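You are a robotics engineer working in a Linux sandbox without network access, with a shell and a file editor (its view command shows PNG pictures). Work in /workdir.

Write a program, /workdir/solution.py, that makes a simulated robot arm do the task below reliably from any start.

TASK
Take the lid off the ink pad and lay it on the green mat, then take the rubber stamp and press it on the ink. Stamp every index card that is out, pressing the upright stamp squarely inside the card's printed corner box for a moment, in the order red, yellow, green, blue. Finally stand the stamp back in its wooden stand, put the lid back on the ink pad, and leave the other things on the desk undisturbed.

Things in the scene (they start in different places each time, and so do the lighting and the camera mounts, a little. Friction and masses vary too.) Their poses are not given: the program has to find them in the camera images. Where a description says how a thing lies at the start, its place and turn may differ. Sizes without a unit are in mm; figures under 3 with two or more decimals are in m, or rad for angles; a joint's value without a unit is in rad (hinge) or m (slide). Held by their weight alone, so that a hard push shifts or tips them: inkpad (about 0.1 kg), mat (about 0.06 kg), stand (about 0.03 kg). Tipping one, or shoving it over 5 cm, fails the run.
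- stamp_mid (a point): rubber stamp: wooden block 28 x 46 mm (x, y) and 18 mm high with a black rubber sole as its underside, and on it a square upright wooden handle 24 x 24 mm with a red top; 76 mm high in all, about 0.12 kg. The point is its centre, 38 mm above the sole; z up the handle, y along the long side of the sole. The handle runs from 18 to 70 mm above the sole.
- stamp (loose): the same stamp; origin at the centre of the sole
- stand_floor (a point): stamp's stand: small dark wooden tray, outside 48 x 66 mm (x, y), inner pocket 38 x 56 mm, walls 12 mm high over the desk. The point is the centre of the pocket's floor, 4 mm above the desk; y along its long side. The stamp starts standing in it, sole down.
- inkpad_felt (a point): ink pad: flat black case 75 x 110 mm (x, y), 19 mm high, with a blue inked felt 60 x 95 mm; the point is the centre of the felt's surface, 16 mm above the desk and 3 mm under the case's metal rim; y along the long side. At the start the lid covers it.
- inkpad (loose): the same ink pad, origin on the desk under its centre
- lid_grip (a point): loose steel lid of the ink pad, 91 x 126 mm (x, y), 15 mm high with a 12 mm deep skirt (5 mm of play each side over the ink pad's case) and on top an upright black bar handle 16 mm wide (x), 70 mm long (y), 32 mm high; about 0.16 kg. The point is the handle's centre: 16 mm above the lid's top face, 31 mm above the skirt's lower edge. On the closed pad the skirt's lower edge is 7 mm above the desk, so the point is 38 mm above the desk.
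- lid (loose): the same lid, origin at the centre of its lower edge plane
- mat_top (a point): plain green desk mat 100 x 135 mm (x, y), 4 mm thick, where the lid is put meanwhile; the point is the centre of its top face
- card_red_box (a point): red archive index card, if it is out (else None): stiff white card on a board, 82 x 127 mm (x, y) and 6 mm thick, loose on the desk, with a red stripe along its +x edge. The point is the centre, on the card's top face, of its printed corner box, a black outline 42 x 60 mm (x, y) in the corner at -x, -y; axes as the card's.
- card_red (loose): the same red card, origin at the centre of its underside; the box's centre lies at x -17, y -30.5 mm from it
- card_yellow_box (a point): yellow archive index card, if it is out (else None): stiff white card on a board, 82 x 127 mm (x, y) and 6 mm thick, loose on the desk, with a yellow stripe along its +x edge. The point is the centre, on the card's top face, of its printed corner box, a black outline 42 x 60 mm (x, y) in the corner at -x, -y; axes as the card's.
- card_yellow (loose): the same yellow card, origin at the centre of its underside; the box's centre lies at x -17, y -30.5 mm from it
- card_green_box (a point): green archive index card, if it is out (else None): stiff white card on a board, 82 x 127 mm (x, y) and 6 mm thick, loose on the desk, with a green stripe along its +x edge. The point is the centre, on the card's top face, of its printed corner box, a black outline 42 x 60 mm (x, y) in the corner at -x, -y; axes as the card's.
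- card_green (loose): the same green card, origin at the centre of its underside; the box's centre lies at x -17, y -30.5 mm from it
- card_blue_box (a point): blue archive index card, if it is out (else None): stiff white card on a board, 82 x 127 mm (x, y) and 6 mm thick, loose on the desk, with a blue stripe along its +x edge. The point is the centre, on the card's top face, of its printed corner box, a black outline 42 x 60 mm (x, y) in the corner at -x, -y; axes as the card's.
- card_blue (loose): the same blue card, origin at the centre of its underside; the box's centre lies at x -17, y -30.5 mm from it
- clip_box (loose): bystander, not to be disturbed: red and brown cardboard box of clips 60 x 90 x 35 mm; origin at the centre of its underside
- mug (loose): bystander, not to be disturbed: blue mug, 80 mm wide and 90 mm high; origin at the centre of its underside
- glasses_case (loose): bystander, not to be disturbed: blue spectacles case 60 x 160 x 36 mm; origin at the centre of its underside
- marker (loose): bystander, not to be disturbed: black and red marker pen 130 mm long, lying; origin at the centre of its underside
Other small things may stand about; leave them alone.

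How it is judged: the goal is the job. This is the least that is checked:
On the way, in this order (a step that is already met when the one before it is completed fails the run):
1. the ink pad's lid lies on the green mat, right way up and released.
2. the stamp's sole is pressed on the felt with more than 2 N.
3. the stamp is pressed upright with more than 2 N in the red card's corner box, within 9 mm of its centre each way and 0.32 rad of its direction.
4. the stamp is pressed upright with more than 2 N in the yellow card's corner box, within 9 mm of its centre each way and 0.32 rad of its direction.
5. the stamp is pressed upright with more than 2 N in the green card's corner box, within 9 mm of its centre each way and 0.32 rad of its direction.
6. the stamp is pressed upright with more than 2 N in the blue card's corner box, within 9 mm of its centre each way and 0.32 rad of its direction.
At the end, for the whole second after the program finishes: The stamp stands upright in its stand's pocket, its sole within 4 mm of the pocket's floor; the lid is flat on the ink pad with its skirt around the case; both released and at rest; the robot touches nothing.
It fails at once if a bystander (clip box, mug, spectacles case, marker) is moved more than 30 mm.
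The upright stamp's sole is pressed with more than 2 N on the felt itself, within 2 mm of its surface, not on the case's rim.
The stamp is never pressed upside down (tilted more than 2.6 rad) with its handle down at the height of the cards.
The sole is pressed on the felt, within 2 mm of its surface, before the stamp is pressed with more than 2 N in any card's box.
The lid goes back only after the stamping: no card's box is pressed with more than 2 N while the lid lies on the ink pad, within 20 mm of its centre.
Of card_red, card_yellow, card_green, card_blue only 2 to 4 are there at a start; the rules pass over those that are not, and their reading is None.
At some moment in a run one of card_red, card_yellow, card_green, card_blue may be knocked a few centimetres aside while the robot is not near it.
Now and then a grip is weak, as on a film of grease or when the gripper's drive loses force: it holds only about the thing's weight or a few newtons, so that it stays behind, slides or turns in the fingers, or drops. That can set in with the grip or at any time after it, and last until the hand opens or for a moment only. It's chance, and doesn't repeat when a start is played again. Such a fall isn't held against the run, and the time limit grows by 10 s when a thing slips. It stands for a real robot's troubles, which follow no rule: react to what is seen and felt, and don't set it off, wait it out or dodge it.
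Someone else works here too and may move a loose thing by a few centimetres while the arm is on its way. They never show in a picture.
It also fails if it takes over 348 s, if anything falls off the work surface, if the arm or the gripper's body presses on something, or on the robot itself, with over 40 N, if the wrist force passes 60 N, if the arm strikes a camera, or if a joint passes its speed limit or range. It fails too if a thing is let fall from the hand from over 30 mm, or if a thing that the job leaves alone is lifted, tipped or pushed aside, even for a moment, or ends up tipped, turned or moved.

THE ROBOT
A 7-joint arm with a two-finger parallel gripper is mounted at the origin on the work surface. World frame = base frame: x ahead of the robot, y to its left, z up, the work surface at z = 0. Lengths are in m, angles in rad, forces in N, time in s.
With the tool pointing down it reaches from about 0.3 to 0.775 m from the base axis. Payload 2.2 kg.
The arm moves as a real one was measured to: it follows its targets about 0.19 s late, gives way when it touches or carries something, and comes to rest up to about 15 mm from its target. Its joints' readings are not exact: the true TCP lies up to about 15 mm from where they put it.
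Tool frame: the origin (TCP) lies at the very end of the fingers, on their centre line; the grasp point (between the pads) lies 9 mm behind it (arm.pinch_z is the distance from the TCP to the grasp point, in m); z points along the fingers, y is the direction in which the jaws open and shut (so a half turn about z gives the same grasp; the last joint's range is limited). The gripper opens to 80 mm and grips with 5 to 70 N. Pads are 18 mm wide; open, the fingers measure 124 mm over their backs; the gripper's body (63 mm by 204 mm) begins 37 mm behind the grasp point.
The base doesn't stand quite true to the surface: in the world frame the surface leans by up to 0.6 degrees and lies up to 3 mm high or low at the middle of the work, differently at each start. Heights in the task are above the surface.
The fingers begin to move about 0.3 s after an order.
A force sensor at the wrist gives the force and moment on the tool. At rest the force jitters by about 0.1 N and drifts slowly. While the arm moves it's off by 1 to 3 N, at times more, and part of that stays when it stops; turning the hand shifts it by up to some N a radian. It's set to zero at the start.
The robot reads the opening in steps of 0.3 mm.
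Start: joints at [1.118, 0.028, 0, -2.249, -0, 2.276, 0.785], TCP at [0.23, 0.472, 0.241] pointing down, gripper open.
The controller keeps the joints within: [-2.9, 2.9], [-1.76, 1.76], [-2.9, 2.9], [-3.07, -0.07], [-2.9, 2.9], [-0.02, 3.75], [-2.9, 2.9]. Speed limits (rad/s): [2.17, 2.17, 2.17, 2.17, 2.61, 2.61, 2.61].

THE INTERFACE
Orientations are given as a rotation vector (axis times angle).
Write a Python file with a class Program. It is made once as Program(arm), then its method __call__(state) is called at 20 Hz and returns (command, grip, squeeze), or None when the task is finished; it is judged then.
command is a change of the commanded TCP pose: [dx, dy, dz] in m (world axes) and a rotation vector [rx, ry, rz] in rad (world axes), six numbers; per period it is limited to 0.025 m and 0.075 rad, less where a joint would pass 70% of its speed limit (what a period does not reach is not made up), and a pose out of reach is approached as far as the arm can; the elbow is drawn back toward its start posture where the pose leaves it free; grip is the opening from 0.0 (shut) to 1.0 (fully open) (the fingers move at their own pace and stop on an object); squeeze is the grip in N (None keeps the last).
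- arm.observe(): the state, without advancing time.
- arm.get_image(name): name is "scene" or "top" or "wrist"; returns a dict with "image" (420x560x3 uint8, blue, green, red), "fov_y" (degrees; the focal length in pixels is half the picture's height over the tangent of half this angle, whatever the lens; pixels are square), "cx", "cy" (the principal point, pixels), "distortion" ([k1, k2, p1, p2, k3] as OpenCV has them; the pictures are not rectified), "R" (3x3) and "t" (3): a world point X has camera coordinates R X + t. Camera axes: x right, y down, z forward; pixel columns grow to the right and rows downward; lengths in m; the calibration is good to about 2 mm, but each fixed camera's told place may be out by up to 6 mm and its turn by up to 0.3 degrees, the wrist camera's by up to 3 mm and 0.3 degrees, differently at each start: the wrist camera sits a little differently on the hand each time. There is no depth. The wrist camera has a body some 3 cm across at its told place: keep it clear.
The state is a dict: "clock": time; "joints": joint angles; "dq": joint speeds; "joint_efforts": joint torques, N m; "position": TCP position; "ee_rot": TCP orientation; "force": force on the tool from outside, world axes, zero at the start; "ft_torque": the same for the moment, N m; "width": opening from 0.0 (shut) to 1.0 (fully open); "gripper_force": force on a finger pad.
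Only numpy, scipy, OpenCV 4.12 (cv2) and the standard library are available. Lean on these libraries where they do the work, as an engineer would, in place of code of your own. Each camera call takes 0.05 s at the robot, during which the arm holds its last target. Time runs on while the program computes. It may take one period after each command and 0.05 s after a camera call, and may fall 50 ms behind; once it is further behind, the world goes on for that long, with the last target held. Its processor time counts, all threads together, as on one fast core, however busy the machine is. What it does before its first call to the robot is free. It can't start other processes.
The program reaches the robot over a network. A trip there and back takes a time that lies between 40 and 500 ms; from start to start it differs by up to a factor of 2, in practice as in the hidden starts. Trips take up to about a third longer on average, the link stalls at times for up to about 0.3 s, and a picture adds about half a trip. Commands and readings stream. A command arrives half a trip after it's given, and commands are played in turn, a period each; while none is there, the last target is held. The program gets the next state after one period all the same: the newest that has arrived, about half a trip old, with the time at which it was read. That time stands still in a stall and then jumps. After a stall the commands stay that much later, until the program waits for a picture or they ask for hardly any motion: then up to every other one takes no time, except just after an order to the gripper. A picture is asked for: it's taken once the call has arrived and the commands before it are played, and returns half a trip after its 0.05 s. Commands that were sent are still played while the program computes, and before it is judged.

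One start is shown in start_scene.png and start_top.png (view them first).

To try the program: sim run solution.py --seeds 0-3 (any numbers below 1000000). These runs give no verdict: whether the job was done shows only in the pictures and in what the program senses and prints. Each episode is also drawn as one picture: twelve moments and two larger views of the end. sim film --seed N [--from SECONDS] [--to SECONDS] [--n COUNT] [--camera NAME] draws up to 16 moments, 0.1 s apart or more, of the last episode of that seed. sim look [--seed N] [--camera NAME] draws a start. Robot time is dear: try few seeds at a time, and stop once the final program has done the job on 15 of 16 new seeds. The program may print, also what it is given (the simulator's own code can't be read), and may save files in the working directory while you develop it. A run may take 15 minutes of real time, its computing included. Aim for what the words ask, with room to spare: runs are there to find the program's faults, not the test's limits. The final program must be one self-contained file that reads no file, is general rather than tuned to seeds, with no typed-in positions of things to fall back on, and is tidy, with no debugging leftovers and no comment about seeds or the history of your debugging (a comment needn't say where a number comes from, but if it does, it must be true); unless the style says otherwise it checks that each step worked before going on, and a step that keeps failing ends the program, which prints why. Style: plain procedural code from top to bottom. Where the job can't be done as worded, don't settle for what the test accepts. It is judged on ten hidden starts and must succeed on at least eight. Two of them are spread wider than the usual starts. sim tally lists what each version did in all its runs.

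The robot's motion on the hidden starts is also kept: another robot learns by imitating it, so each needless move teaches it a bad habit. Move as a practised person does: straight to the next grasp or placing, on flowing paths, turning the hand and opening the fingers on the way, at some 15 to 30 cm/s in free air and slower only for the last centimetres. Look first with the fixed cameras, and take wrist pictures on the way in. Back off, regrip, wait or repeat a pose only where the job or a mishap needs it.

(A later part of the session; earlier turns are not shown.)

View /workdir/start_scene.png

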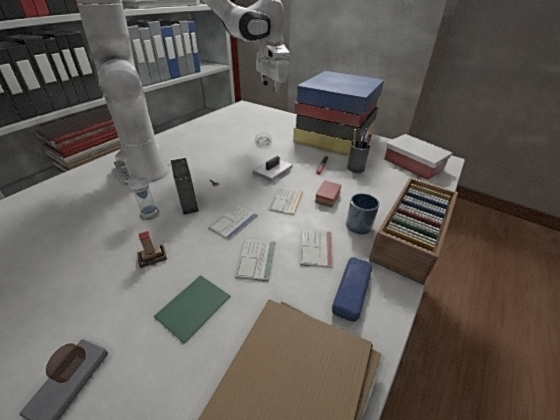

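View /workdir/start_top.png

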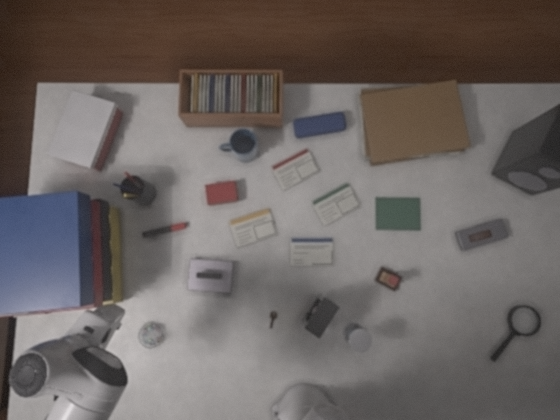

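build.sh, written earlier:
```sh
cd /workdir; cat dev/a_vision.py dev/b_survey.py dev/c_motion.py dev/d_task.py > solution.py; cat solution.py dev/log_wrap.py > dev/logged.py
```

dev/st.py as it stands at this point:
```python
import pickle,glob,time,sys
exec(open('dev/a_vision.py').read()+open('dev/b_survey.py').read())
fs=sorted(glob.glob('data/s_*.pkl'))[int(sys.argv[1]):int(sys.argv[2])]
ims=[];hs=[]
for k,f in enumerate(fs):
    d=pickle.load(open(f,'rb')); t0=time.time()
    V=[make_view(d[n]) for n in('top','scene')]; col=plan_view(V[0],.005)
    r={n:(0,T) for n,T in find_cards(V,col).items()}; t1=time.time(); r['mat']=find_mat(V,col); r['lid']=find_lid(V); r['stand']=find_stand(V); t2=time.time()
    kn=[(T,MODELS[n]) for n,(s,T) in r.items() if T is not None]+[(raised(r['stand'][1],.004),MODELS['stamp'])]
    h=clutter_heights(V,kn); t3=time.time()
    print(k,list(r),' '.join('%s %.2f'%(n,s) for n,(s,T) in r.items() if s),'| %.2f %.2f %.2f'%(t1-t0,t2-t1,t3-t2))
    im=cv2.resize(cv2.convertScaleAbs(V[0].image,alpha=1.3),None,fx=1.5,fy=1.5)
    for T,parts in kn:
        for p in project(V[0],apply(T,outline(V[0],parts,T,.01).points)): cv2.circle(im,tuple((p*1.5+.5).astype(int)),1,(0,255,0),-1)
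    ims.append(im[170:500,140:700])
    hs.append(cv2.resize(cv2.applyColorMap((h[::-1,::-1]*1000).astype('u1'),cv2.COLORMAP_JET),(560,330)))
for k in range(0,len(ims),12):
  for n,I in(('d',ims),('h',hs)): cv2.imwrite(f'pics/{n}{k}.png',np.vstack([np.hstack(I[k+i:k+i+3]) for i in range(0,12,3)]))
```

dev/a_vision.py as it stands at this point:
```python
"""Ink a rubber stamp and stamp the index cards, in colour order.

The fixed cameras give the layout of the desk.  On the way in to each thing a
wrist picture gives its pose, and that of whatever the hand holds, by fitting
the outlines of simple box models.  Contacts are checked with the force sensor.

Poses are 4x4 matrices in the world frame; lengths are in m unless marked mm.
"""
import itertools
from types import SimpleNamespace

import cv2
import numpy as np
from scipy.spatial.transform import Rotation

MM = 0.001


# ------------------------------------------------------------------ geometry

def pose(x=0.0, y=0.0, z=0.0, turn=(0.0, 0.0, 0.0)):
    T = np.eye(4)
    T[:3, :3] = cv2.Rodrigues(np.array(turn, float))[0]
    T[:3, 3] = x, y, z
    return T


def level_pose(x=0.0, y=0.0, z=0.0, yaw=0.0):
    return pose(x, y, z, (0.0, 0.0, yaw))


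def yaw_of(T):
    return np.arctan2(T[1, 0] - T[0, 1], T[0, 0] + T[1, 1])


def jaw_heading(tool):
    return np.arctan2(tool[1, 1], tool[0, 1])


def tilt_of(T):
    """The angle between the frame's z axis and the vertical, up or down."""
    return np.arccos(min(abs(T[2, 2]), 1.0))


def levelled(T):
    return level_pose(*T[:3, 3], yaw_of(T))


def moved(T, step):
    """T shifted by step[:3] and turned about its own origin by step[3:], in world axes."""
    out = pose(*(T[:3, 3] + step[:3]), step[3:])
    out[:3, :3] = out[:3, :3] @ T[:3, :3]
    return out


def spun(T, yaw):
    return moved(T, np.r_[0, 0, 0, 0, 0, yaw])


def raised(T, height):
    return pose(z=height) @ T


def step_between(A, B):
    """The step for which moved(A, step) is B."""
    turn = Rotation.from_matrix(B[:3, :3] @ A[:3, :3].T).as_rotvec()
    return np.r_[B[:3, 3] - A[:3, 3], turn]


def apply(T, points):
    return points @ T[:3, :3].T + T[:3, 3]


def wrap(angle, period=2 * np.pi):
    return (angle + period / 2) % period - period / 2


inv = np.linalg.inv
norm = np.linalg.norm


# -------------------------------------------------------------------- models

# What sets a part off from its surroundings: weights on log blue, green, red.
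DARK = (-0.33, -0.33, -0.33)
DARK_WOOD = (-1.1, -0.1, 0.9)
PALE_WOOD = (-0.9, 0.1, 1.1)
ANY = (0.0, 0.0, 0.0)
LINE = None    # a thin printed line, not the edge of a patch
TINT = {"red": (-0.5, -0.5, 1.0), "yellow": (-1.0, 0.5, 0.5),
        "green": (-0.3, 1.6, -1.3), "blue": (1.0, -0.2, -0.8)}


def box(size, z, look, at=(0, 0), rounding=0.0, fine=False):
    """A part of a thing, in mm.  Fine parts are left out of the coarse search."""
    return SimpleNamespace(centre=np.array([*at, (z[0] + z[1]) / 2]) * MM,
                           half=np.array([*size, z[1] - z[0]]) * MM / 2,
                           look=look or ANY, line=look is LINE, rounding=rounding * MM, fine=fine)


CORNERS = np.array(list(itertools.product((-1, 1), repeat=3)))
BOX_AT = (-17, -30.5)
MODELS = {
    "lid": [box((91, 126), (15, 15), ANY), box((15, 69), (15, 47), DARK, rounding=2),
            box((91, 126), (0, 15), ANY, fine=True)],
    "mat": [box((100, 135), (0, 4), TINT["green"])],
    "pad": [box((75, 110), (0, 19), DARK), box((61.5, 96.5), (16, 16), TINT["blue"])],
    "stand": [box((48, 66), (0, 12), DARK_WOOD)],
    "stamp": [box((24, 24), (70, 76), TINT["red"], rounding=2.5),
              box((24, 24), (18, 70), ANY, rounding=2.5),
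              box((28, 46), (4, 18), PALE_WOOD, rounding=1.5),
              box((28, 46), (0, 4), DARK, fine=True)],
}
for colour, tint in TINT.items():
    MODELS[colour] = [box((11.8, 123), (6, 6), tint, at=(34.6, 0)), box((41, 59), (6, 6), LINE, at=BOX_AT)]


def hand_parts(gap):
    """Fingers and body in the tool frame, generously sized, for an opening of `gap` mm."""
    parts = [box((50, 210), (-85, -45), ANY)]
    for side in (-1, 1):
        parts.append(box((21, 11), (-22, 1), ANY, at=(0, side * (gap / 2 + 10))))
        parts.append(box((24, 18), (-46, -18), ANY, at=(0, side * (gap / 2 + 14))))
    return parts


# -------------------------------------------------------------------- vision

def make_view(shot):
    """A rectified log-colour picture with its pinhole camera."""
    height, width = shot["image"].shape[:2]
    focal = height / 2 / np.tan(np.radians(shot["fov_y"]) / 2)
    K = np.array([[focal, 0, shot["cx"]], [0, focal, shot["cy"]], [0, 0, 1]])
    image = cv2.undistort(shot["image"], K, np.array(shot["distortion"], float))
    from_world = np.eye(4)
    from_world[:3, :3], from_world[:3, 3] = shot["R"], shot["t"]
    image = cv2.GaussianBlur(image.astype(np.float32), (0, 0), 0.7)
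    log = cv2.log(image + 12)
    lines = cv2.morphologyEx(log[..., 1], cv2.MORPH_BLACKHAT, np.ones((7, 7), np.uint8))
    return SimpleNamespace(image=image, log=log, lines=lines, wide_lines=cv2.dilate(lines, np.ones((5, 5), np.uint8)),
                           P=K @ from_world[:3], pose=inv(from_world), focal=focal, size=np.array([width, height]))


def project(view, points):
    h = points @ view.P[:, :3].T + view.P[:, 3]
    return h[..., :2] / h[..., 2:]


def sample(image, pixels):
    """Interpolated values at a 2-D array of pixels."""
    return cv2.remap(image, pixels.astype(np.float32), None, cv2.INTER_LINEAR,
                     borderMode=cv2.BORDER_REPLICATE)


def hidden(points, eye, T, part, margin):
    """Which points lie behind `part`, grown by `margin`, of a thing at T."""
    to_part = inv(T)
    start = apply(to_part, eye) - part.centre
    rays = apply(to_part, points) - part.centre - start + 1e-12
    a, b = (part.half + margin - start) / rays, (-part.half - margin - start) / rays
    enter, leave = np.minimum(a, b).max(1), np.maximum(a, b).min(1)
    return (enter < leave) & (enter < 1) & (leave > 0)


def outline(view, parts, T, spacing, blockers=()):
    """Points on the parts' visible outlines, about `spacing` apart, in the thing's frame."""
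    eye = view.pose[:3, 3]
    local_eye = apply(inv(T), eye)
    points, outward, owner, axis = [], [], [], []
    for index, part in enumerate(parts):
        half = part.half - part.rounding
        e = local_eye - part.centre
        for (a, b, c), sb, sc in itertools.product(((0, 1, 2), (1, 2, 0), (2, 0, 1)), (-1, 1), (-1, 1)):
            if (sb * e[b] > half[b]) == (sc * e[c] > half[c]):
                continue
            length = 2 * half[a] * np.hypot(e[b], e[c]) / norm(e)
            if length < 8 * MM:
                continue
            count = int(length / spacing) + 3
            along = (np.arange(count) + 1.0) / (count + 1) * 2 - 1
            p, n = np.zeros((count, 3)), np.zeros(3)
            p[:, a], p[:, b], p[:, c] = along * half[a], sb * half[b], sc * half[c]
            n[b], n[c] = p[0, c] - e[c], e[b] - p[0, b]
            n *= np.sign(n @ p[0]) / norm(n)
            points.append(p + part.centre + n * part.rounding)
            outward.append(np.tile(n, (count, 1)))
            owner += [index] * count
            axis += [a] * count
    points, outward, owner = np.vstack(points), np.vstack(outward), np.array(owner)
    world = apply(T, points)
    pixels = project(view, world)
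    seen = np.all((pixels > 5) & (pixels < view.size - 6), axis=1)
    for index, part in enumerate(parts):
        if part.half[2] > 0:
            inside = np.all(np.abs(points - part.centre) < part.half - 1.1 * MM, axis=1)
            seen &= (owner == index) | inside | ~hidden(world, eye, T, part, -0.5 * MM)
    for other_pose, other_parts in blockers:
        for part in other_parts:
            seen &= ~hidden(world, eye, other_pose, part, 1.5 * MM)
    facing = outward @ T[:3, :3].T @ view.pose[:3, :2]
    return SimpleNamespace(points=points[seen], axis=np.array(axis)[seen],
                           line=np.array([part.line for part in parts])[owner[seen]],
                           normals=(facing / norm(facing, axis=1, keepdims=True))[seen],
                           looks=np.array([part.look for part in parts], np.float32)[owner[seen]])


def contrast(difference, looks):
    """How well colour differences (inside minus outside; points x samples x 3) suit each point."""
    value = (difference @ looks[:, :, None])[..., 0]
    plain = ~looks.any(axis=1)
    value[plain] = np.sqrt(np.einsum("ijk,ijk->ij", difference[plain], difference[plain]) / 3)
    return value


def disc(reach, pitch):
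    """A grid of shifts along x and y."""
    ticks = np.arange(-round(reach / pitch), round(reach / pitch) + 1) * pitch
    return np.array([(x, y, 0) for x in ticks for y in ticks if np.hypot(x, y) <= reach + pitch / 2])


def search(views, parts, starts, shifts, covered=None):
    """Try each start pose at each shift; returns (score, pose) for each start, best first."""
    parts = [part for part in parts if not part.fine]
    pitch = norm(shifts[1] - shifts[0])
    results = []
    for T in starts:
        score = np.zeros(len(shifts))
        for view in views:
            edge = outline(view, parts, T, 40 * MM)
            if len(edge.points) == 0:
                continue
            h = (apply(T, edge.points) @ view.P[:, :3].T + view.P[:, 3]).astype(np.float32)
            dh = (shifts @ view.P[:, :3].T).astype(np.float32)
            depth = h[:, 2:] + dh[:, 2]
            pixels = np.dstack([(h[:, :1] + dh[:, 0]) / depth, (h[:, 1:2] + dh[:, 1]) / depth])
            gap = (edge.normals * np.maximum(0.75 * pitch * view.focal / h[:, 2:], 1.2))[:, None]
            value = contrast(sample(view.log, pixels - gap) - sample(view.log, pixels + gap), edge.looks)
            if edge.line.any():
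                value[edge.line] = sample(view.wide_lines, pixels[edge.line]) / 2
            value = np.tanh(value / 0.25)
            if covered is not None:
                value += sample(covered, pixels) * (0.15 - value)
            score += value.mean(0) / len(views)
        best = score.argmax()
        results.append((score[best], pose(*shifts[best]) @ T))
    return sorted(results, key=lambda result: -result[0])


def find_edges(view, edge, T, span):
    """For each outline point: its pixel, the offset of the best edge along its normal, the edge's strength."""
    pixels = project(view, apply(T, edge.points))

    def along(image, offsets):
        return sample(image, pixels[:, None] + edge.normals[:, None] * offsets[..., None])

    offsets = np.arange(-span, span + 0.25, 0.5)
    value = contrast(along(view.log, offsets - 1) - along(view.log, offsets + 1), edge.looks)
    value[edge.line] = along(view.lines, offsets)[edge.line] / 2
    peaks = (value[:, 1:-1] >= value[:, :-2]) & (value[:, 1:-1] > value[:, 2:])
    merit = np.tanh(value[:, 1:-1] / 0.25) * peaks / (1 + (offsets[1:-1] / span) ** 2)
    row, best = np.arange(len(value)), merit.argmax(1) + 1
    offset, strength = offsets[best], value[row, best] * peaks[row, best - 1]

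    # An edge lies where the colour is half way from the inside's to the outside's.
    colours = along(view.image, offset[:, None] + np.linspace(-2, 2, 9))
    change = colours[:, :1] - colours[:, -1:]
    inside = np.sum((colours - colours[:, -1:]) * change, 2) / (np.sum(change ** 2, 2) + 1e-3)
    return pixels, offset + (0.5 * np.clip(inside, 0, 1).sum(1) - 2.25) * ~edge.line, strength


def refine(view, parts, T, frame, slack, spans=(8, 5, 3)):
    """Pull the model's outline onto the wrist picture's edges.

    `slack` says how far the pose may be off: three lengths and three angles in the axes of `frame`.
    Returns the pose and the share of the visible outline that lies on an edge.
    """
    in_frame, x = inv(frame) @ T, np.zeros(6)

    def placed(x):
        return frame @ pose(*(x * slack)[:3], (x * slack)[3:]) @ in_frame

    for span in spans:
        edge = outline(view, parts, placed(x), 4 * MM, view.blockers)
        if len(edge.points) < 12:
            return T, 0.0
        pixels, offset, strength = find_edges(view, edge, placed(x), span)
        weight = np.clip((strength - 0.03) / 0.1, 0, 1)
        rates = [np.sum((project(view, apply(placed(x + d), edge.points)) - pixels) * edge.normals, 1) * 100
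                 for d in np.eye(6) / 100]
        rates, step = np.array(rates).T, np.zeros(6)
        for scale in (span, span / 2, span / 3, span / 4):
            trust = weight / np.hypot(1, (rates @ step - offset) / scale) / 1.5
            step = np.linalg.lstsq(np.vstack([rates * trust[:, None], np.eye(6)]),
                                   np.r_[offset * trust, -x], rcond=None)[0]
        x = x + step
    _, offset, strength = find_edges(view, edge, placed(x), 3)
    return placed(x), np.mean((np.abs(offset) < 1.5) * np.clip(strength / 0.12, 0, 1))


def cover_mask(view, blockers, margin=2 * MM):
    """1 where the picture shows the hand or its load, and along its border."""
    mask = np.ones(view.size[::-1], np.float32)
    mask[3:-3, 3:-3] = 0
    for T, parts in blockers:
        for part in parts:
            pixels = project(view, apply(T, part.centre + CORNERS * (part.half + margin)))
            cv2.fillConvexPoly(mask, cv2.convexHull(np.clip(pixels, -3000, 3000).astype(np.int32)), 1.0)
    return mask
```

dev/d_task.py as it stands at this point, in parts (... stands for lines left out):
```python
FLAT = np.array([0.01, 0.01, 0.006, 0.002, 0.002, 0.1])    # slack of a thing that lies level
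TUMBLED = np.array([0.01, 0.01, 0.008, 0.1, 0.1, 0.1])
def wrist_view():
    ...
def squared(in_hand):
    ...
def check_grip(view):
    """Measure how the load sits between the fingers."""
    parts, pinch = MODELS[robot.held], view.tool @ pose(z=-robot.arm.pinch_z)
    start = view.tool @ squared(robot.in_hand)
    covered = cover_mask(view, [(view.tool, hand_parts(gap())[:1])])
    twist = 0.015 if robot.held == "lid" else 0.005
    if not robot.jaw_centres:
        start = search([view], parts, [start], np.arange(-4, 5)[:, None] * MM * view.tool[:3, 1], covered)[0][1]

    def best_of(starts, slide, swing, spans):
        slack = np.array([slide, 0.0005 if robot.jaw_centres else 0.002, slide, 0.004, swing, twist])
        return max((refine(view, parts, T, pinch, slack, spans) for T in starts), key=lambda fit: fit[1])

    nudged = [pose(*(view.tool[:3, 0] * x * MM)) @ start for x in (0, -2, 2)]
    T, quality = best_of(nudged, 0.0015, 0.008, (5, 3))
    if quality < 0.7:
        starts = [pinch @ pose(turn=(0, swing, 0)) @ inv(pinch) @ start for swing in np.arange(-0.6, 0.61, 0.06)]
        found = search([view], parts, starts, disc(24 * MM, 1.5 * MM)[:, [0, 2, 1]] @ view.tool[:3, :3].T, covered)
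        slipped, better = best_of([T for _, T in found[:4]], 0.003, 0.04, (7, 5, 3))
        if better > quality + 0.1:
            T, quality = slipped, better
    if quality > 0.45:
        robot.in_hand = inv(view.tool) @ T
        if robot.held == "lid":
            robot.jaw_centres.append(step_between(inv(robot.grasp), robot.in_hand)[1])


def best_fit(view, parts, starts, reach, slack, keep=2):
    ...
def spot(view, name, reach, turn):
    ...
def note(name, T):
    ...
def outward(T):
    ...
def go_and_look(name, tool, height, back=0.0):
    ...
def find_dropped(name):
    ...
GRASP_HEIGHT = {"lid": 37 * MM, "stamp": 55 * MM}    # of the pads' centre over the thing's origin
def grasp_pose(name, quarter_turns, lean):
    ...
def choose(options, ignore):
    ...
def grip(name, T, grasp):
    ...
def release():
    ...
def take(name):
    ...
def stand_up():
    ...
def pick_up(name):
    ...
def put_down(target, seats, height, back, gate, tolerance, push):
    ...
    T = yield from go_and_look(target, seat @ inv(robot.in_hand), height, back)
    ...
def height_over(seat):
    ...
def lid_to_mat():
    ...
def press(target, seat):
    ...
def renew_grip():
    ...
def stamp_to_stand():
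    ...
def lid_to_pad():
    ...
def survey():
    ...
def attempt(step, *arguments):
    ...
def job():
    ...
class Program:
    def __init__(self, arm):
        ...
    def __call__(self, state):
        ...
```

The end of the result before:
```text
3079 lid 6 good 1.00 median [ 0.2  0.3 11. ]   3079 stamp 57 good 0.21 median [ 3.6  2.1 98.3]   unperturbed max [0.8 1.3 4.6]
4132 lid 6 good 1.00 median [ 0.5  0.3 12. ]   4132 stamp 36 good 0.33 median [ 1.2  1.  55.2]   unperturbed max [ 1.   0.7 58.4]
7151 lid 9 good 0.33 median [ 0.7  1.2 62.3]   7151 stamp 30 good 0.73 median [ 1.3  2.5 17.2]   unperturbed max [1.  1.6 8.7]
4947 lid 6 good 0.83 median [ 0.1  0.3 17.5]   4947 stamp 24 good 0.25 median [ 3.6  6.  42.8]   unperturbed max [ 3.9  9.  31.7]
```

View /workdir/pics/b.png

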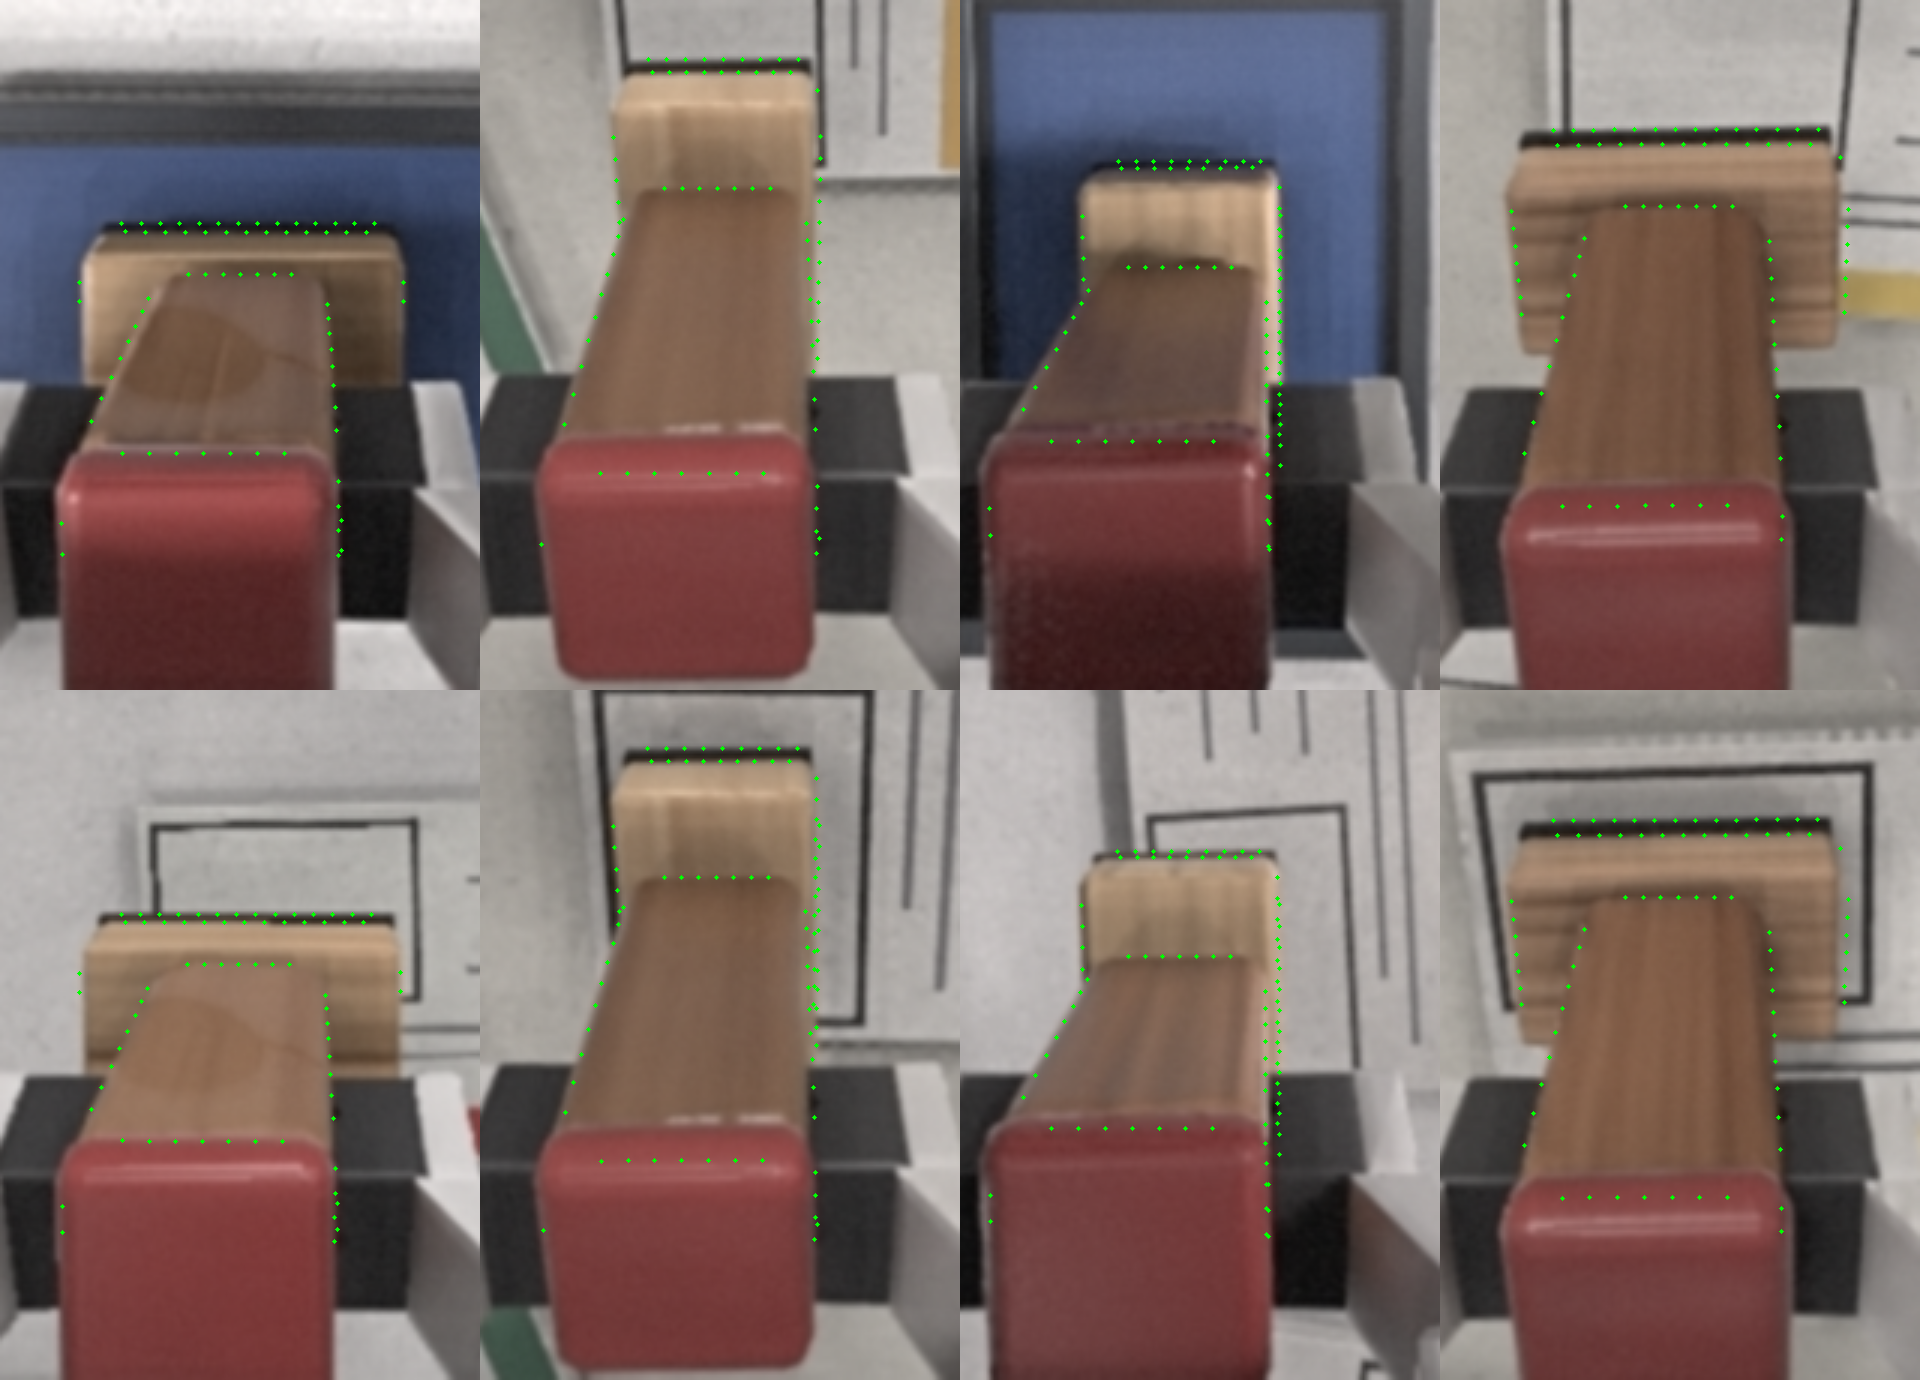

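```bash
cd /workdir; python3 - <<'E'
s=open('dev/a_vision.py').read()
def rep(a,b):
    global s
    assert a in s,a
    s=s.replace(a,b)
rep("box((50, 210), (-85, -45), ANY)","box((36, 210), (-70, -46), ANY)")
rep("(70, 76), TINT","(69, 76), TINT")
rep("box((21, 11), (-22, 1), ANY, at=(0, side * (gap / 2 + 10)))","box((21, 11), (-22, 1), ANY, at=(0, side * (gap / 2 + 10)))")
rep("axis=np.array(axis)[seen],","axis=np.array(axis)[seen], owner=owner[seen],")
rep("    return placed(x), np.mean((np.abs(offset) < 1.5) * np.clip(strength / 0.12, 0, 1))","""    on_edge = np.clip(2.5 - np.abs(offset), 0, 1) * np.clip(strength / 0.12, 0, 1)
    return placed(x), np.average(on_edge, weights=1 / (np.bincount(edge.owner)[edge.owner] + 10))""")
open('dev/a_vision.py','w').write(s)
E
sh dev/build.sh; OMP_NUM_THREADS=1 python3 dev/bench.py 3079 4132 7151 4947;  sed -i 's/if quality < 0.7:/if quality < 0.85:/; s/better > quality + 0.1:/better > quality + 0.06:/' dev/d_task.py;sh dev/build.sh; OMP_NUM_THREADS=1 python3 dev/bench.py 3079 4132 7151 4947
```

View /workdir/pics/b.png

```text
3079 lid 6 good 0.83 median [ 0.3  0.4 13.3]   3079 stamp 57 good 0.70 median [0.9 1.3 3.1]   unperturbed max [0.9 1.5 5.2]
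4132 lid 6 good 0.83 median [ 0.4  0.4 15.1]   4132 stamp 36 good 0.83 median [ 0.7  0.5 43.6]   unperturbed max [ 0.9  1.8 49.9]
7151 lid 9 good 0.33 median [ 0.6  1.2 58.2]   7151 stamp 30 good 0.93 median [1.3 2.2 6.4]   unperturbed max [1.2 2.  5.2]
4947 lid 6 good 1.00 median [ 0.1  0.3 16.5]   4947 stamp 24 good 0.92 median [0.5 1.  7.3]   unperturbed max [ 0.9  1.6 10. ]
3079 lid 6 good 0.83 median [ 0.3  0.4 13.3]   3079 stamp 57 good 0.91 median [0.8 1.3 2.3]   unperturbed max [0.9 1.5 5.2]
4132 lid 6 good 1.00 median [ 0.4  0.4 13.1]   4132 stamp 36 good 0.89 median [ 0.7  0.5 42.9]   unperturbed max [ 1.2  1.7 53.7]
7151 lid 9 good 0.33 median [ 0.6  0.9 58.2]   7151 stamp 30 good 0.93 median [1.3 2.2 5.7]   unperturbed max [1.2 2.  5.2]
4947 lid 6 good 1.00 median [ 0.   0.2 10.4]   4947 stamp 24 good 0.96 median [0.4 1.  7.3]   unperturbed max [ 0.9  1.6 10. ]
```

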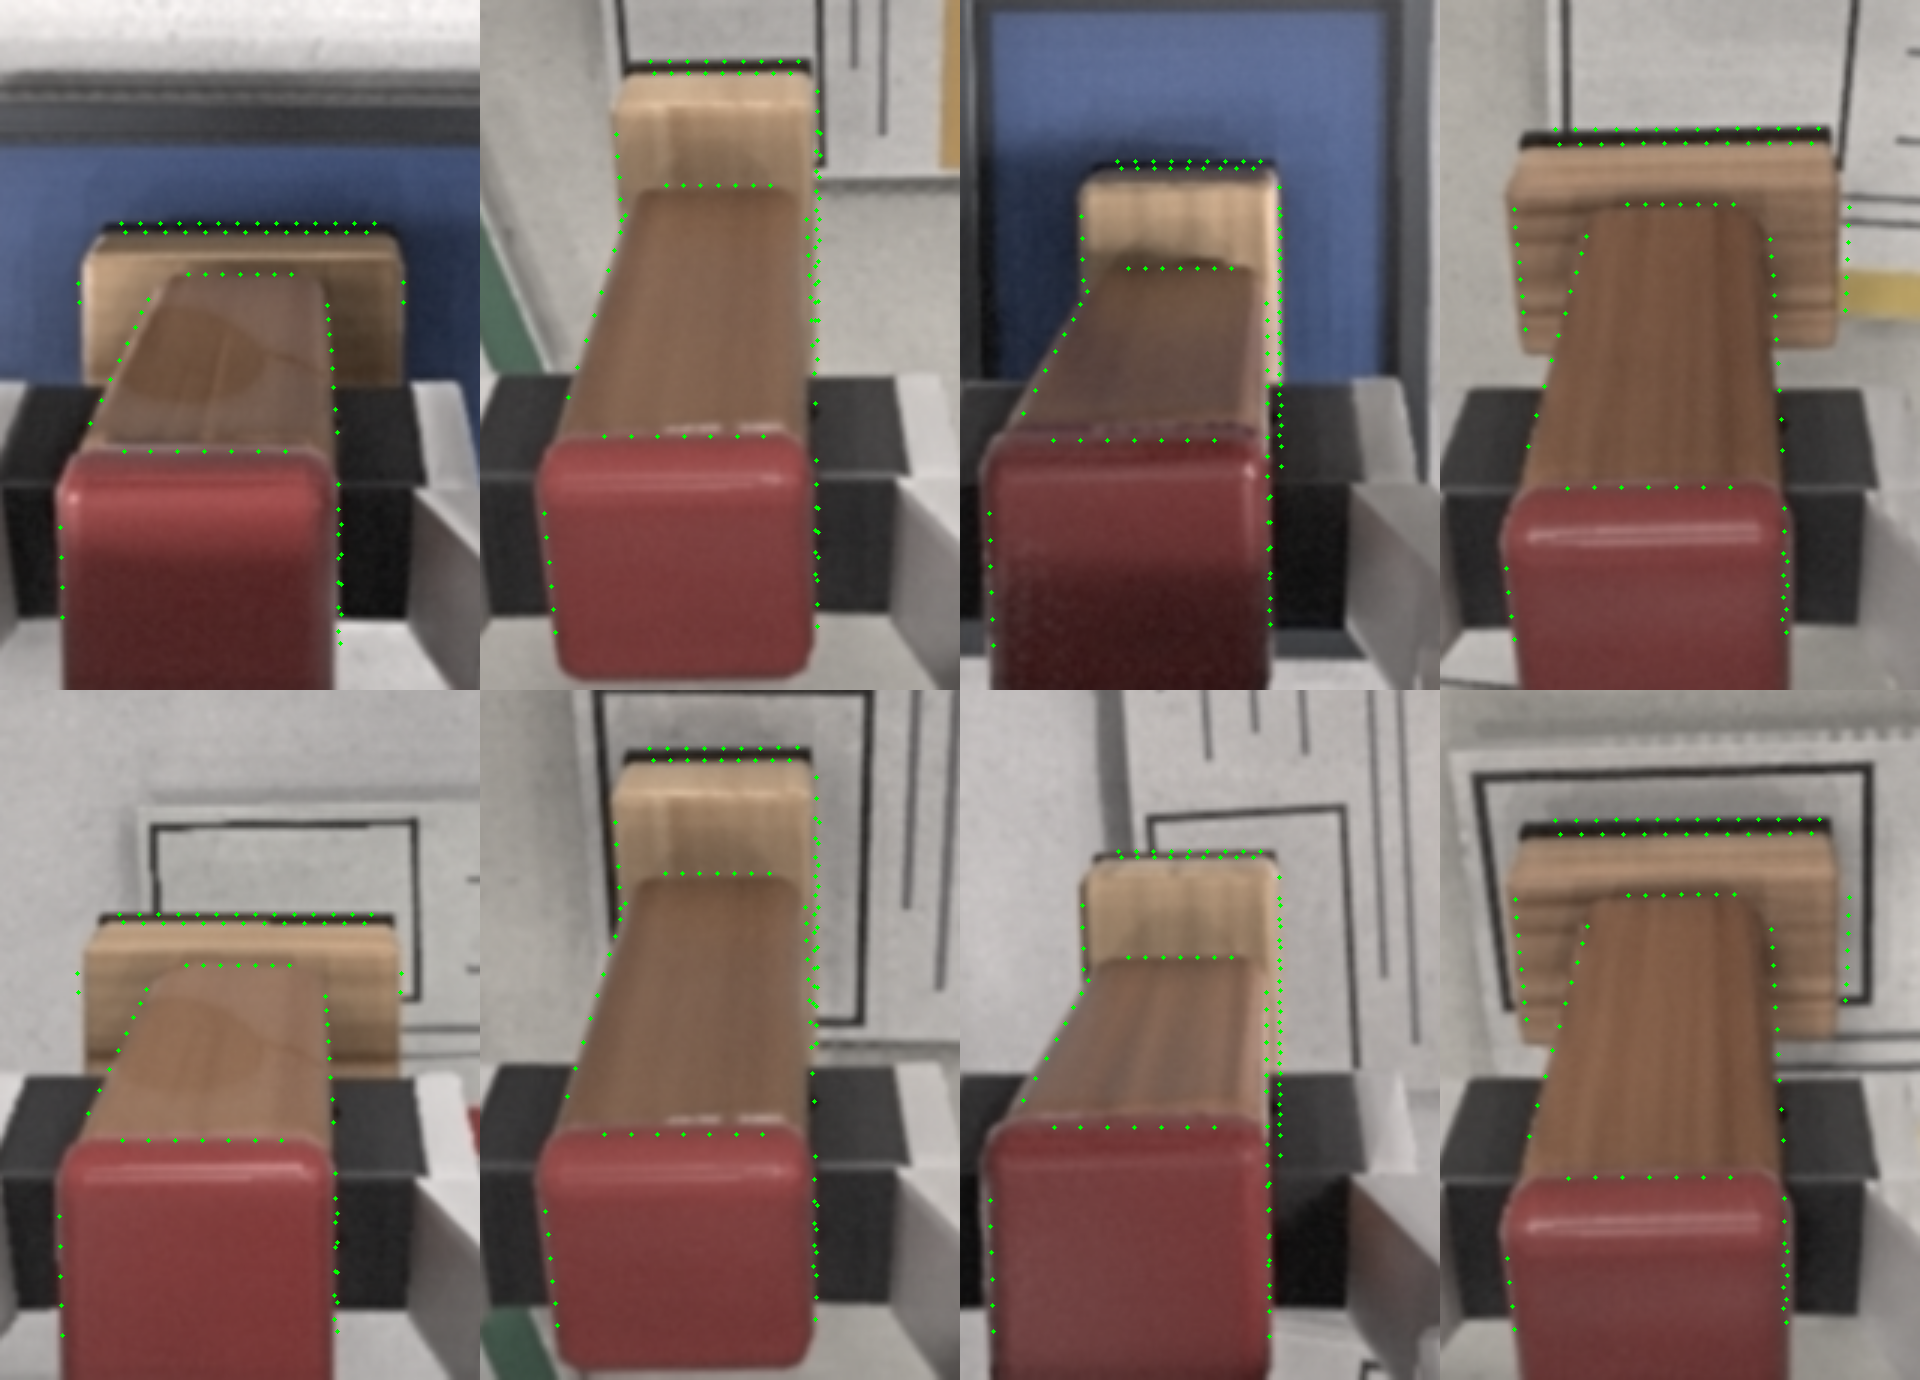

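```bash
cd /workdir; sed -i 's/if quality < 0.85:/if quality < 0.8:/; s/better > quality + 0.06:/better > quality + 0.08:/' dev/d_task.py; sh dev/build.sh; sim run dev/logged.py --seeds 0-3
```

```text
seed 0: ran (60.14 s, 1.12 s of it while the program computed)
  peaks (forces smoothed over 0.04 s; joint_speed as a share of its limit): {'wrist_N': 12.74, 'joint_speed': 0.45}; upsets: ['card_yellow knocked at 47.9 s']
  printed:
      3.5 lid q0.76 d[4.2 -10.0 10.9 -1 -0 18]
      6.4      gripped lid 15.6 4.3 2.1 0.7 9 -3 5 lean 0.00 
      8.4 mat q0.80 d[1.0 4.8 -4.8 -0 -0 26] hand[-1.4 1.9 0.5 -1 -11 -2]
     10.6      lower 2.2s lag 6 felt 5.6 2.2 -0.3 4.0 -1 -11 1
     14.8 stamp q0.78 d[-5.4 -2.1 -2.6 -1 -0 -114]
     17.3      gripped stamp 23.6 -3.7 1.7 -11.5 11 18 -1 lean 0.00 across
     20.4 pad q0.96 d[2.7 0.5 -0.1 -0 -0 11] hand[-5.2 1.6 -11.8 2 -20 -2]
     22.4      lower 2.1s lag 6 felt 9.1 0.7 -2.0 -2.2 -9 9 2
     23.0 pad q0.97 d[-0.4 2.2 -0.7 -0 -1 2] hand[-4.8 1.6 -12.2 1 -21 -0] OFF[2.2 -3.2 -1.0] -0.000
    23.0 s: the stamp has slid in the fingers
     24.8      gripped stamp 23.6 -5.3 -1.5 -22.0 -7 21 -1 lean 0.00 across
     27.2 yellow q0.99 d[-2.4 4.6 1.7 -0 -0 25] hand[-5.6 1.4 -22.0 -1 -16 -0]
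     29.4      lower 2.2s lag 7 felt 9.0 -0.4 -2.3 -0.5 3 10 1
     29.9 yellow q1.00 d[0.4 0.3 -0.4 -0 -0 -12] hand[-5.3 1.4 -22.4 -1 -15 -0] OFF[2.3 -0.0 0.3] 0.014
    29.9 s: the stamp has slid in the fingers
     31.8      gripped stamp 23.6 0.4 5.7 -23.2 22 -7 0 lean 0.00 across
     34.6 blue q0.98 d[-0.1 3.6 -1.2 -0 0 25] hand[-5.9 1.6 -22.8 -0 -23 1]
     36.5      lower 1.9s lag 7 felt 6.1 -4.0 -0.2 -0.1 4 13 -2
     36.9 blue q0.99 d[-1.1 1.2 1.5 -0 0 2] hand[-5.6 1.8 -23.3 -0 -23 1] OFF[2.8 1.4 -1.1] -0.003
    36.9 s: the stamp has slid in the fingers
     38.7      gripped stamp 23.6 -2.5 -1.6 -23.3 -4 17 4 lean 0.00 across
     40.8 stand q1.00 d[-4.2 -3.6 1.7 -0 0 -88] hand[-4.0 1.7 -23.3 0 -17 0]
     43.4      lower 2.6s lag 8 felt 6.5 -5.2 0.3 -0.7 2 17 -5
     48.3 lid q0.75 d[-4.5 5.4 2.2 -1 0 -4]
     50.9      gripped lid 15.6 2.8 1.5 1.2 3 -8 4 lean 0.00 
     52.8 pad q0.86 d[-0.5 -0.1 0.1 -0 -0 3] hand[-8.4 1.7 2.7 1 -19 5]
     56.9      lower 4.1s lag 7 felt 3.6 -2.0 -1.0 1.2 6 -1 2
     58.8 lid q0.76 d[1.8 -2.7 -2.3 -31 -0 7]
    58.8 s: done, stamped yellow, blue
    log 4947 drift 5.7 29.2 0.0
seed 1: ran (70.6 s, 1.26 s of it while the program computed)
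  peaks (forces smoothed over 0.04 s; joint_speed as a share of its limit): {'wrist_N': 9.15, 'joint_speed': 0.5}; upsets: ['card_yellow knocked at 48.2 s']
  printed:
      3.0 lid q0.80 d[12.0 -8.4 5.3 -2 -0 24]
      5.7      gripped lid 15.6 4.6 5.5 1.9 1 -9 1 lean 0.00 
     10.0 mat q0.79 d[-6.9 -10.6 0.6 -0 -0 14] hand[-2.5 -1.4 1.2 -1 5 1]
     11.9      lower 1.9s lag 5 felt 6.8 2.9 -0.3 2.3 -3 -8 6
     16.7 stamp q0.73 d[6.3 -1.2 1.6 -1 -0 89]
     19.3      gripped stamp 23.6 4.8 2.8 0.0 -11 -10 -16 lean 0.00 across
     21.7 pad q0.89 d[2.1 1.4 1.3 -0 -0 -10] hand[-8.1 -1.4 2.0 0 -13 -0]
     24.0      lower 2.3s lag 6 felt 4.7 2.9 1.1 -1.0 -0 -2 3
     24.3 pad q0.88 d[1.2 2.4 -0.5 -0 -0 16] hand[-8.9 -1.4 2.9 -0 -12 -1] OFF[-0.9 1.5 -1.4] -0.011
    24.3 s: the stamp has slid in the fingers
     26.0      gripped stamp 23.6 9.4 0.9 -3.9 -1 -21 1 lean 0.00 across
     28.2 red q1.00 d[-2.4 -0.1 -2.5 0 -0 25] hand[-10.5 -1.6 -3.9 1 -19 -1]
     30.2      lower 2.0s lag 6 felt 5.6 6.3 2.5 0.3 -3 -4 -3
     30.6 red q1.00 d[-1.1 0.2 1.0 0 -0 7] hand[-10.5 -1.5 -4.2 1 -23 -1] OFF[7.0 3.0 -0.4] -0.011
    30.6 s: the stamp did not stand squarely on the red
     31.9 red q1.00 d[-0.5 -0.8 0.5 0 -0 10] hand[-10.3 -1.6 -4.0 1 -18 -1]
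     33.5      lower 1.7s lag 6 felt 6.1 -4.3 -0.3 0.0 -1 17 -4
     33.9 red q1.00 d[-0.4 0.8 0.3 0 -0 27] hand[-10.3 -1.6 -4.4 1 -23 -1] OFF[-1.9 -0.6 0.1] -0.031
    33.9 s: the stamp has slid in the fingers
     35.6      gripped stamp 23.4 13.3 -1.6 -7.5 3 -22 1 lean 0.00 across
     37.1 yellow q0.99 d[0.8 -1.7 -1.5 -0 0 7] hand[-13.3 -1.5 -7.5 -1 -22 1]
     39.5      lower 2.3s lag 6 felt 4.6 0.5 0.3 -0.0 -6 -3 -1
     40.0 yellow q0.95 d[-0.9 0.2 1.5 -0 0 2] hand[-13.4 -1.5 -7.9 -1 -22 1] OFF[-1.3 -0.5 -1.2] -0.004
    40.0 s: the stamp has slid in the fingers
     41.7      gripped stamp 23.4 12.8 -4.1 -14.8 -6 -25 1 lean 0.00 across
     43.3 green q0.95 d[1.2 -0.0 -1.8 -0 -0 1] hand[-14.8 -1.4 -14.2 0 -25 -1]
     45.2      lower 1.9s lag 6 felt 4.6 -0.6 1.3 -0.0 2 6 -2
     45.5 green q0.98 d[0.5 0.1 1.2 -0 -0 5] hand[-15.6 -1.7 -13.3 1 -24 -1] OFF[-2.0 1.1 -2.2] -0.008
    45.5 s: the stamp has slid in the fingers
     47.3      gripped stamp 23.1 11.4 -11.8 -18.8 -11 -20 2 lean 0.00 across
     50.1 stand q0.94 d[2.1 4.4 1.1 -0 -0 96] hand[-17.5 -1.7 -18.9 1 -23 -1]
     52.6      lower 2.5s lag 5 felt 3.2 3.9 1.4 -3.0 -9 -5 3
     58.3 lid q0.87 d[-3.8 -4.6 -0.5 -2 1 -8]
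     60.8      gripped lid 15.6 1.1 -0.4 0.4 -4 -8 -1 lean 0.00 
     65.3 pad q0.84 d[4.9 2.2 -0.4 0 0 14] hand[1.6 -1.7 1.4 4 -6 -5]
     67.5      lower 2.2s lag 7 felt 4.0 -2.7 -1.5 0.1 -17 5 1
     69.2 lid q0.87 d[5.6 1.6 -0.9 15 -10 -5]
    69.2 s: done, stamped red, yellow, green
    log 7151 drift 25.2 11.6 0.0
seed 2: ran (76.34 s, 1.83 s of it while the program computed)
  peaks (forces smoothed over 0.04 s; joint_speed as a share of its limit): {'wrist_N': 9.12, 'joint_speed': 0.55}; upsets: ['mat was moved 19 mm at 9.2 s', 'card_green knocked at 53.7 s']
  printed:
      4.3 lid q0.80 d[0.8 -10.2 7.9 -1 -2 4]
      7.0      gripped lid 15.6 5.0 3.3 0.1 9 -2 8 lean 0.00 
     10.4 mat q0.78 d[10.9 -12.5 -9.4 0 0 26] hand[-2.8 1.3 0.3 -4 -15 7]
     12.4      lower 2.0s lag 7 felt 5.3 0.6 0.3 4.4 -0 -5 -3
     15.7 stamp q0.71 d[-11.6 -2.1 -1.3 -1 0 78]
     18.5      gripped stamp 23.6 -1.1 1.4 -9.2 9 10 -4 lean 0.00 across
     22.8 pad q0.94 d[1.6 -1.4 -1.1 -0 -1 2] hand[3.2 1.1 -9.9 -2 9 -0]
     25.0      lower 2.1s lag 7 felt 8.0 4.0 1.7 -0.4 -10 4 6
     25.3 pad q0.96 d[-1.8 1.9 0.0 -0 -1 1] hand[2.7 1.1 -9.9 -3 9 -1] OFF[5.3 0.8 -0.6] 0.006
    25.3 s: the stamp has slid in the fingers
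     27.1      gripped stamp 23.6 -3.4 0.7 -21.8 -12 12 -1 lean 0.00 across
     30.1 red q1.00 d[-2.0 12.2 1.9 -0 -0 13] hand[4.4 1.1 -21.4 -1 7 0]
     32.1      lower 2.0s lag 7 felt 5.5 -5.1 -2.3 4.0 1 23 -8
     32.7 red q1.00 d[1.4 0.8 -0.6 -0 -0 -5] hand[4.3 1.2 -21.4 -1 4 -0] OFF[1.3 -1.0 4.4] 0.005
    32.7 s: the stamp has slid in the fingers
     34.5      gripped stamp 23.6 3.2 4.1 -25.5 15 -3 9 lean 0.00 across
     37.6 yellow q1.00 d[-4.9 -1.4 -1.1 0 -0 -6] hand[3.4 1.1 -23.6 0 16 -1]
     39.3      lower 1.8s lag 7 felt 5.5 0.1 -0.5 4.5 -14 3 -8
     39.7 yellow q1.00 d[-0.1 0.5 1.6 0 -0 7] hand[2.6 1.0 -22.8 1 16 -0] OFF[-0.9 -1.0 2.1] -0.018
    39.7 s: the stamp has slid in the fingers
     41.5      gripped stamp 23.6 0.2 0.6 -24.0 -26 4 -8 lean 0.00 across
    42.7 s: the stamp slipped out of the fingers
     44.4 stamp q0.68 d[28.2 5.1 6.4 -18 -10 344]
     47.7      gripped stamp 23.6 2.7 -1.1 0.4 -0 -5 -1 lean 0.00 across
     49.7 green q0.99 d[-1.9 6.2 -1.4 -0 0 15] hand[-2.2 0.6 -0.7 2 -6 -2]
     51.7      lower 2.0s lag 7 felt 5.8 1.1 0.3 0.2 -4 -7 -1
     52.1 green q1.00 d[0.4 0.7 0.4 -0 0 2] hand[-2.3 0.7 -1.0 2 -12 -0] OFF[-0.6 0.6 0.1] -0.004
     54.2 stand q0.97 d[-5.4 -5.9 -11.4 -0 0 88] hand[-2.2 0.7 -0.9 2 -13 -0]
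     55.9      lower 1.6s lag 6 felt 5.3 -1.0 -1.4 12.1 -9 13 -0
    56.3 s: the stamp rests on the stand's wall
     58.6 stand q1.00 d[5.4 2.3 12.7 -0 -0 10] hand[-2.2 0.6 -1.2 3 -19 0]
     60.5      lower 1.8s lag 6 felt 6.6 0.8 0.6 -0.4 3 12 -1
     64.8 lid q0.86 d[-1.2 -4.6 -2.3 -1 -0 18]
     67.6      gripped lid 15.6 3.6 -4.4 -1.5 -16 -1 4 lean 0.30 
     70.6 pad q0.93 d[0.0 1.6 -2.6 0 -0 5] hand[4.4 0.8 0.2 0 8 1]
     73.1      lower 2.5s lag 6 felt 3.2 2.2 0.7 1.7 2 -7 -1
     74.9 lid q0.87 d[2.5 -0.7 -0.1 -6 -15 -12]
    74.9 s: done, stamped red, yellow, green
    log 3079 drift 7.1 31.9 0.0
seed 3: ran (60.06 s, 1.27 s of it while the program computed)
  peaks (forces smoothed over 0.04 s; joint_speed as a share of its limit): {'wrist_N': 11.56, 'joint_speed': 0.46}; upsets: ['mat was moved 25 mm at 8.2 s', 'card_green knocked at 36.0 s']
  printed:
      4.0 lid q0.87 d[5.6 3.0 6.4 -0 -2 -23]
      6.5      gripped lid 15.6 1.4 -0.4 0.7 8 -6 4 lean 0.00 
      9.7 mat q0.87 d[-18.9 11.4 -7.4 -0 0 9] hand[1.6 0.8 1.8 -3 -22 5]
     11.7      lower 2.0s lag 6 felt 11.8 2.2 -0.9 4.0 5 1 -5
     14.5 stamp q0.68 d[2.6 -17.0 1.4 -1 -0 30]
     17.6      gripped stamp 23.6 -3.1 -0.1 -6.0 11 5 9 lean 0.00 across
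     21.2 pad q0.99 d[2.3 -2.3 -1.6 0 -1 -7] hand[4.6 1.0 -6.0 -4 3 1]
     23.5      lower 2.3s lag 10 felt 5.8 -1.7 -2.0 -1.0 -14 13 5
     23.9 pad q0.96 d[-0.3 2.6 -0.8 0 -1 1] hand[4.6 1.5 -6.2 -4 1 0] OFF[0.4 4.0 0.1] 0.007
     25.8 yellow q1.00 d[3.3 -4.6 -1.7 0 -0 14] hand[4.3 1.2 -6.0 -3 -0 0]
     28.3      lower 2.4s lag 9 felt 5.2 -0.2 -0.1 0.8 -6 -3 -1
     28.7 yellow q1.00 d[0.1 -0.2 0.8 0 -0 3] hand[4.6 0.9 -6.6 -3 -5 1] OFF[-0.1 0.3 0.6] -0.005
    28.7 s: the stamp has slid in the fingers
     30.3      gripped stamp 23.6 -3.8 0.2 -12.7 -3 -4 1 lean 0.00 across
     32.0 green q1.00 d[0.2 -2.6 -2.4 0 -0 7] hand[5.1 0.7 0.1 1 10 -1]
     34.3      lower 2.3s lag 7 felt 4.7 0.6 0.9 0.8 2 -7 -3
     34.7 green q1.00 d[-0.2 -0.3 0.5 -0 -0 3] hand[4.8 0.6 0.3 1 12 -0] OFF[0.8 1.0 0.0] -0.007
     36.7 stand q0.99 d[-1.7 -10.4 2.8 -0 -0 7] hand[4.9 0.7 0.6 1 13 -0]
     41.2      lower 4.5s lag 6 felt 3.5 -4.4 2.2 -1.2 -2 -3 1
     45.1 lid q0.81 d[-0.7 -4.0 -0.4 -1 2 -9]
     47.6      gripped lid 15.6 4.1 -3.0 0.6 -12 -1 4 lean 0.00 
     50.4 pad q0.99 d[-0.2 3.8 -1.9 -0 -0 -2] hand[1.5 0.7 0.7 -3 5 2]
     52.6      lower 2.2s lag 6 felt 4.2 4.7 -0.3 7.1 -8 -12 -6
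    52.6 s: the lid rests on the ink pad's rim
     54.0 pad q0.99 d[0.7 -0.5 0.0 -0 -0 -19] hand[0.7 0.5 5.4 -0 -8 4]
     56.8      lower 2.7s lag 6 felt 4.3 3.9 -0.0 2.4 -1 -8 3
     58.5 lid q0.79 d[2.4 -2.2 0.4 7 -14 1]
    58.5 s: done, stamped yellow, green
    log 4132 drift 6.2 23.2 0.0
seed 0 drawn, picture: /workdir/pics/film_72_0.png
seed 1 drawn, picture: /workdir/pics/film_72_1.png
seed 2 drawn, picture: /workdir/pics/film_72_2.png
seed 3 drawn, picture: /workdir/pics/film_72_3.png
4 run
```

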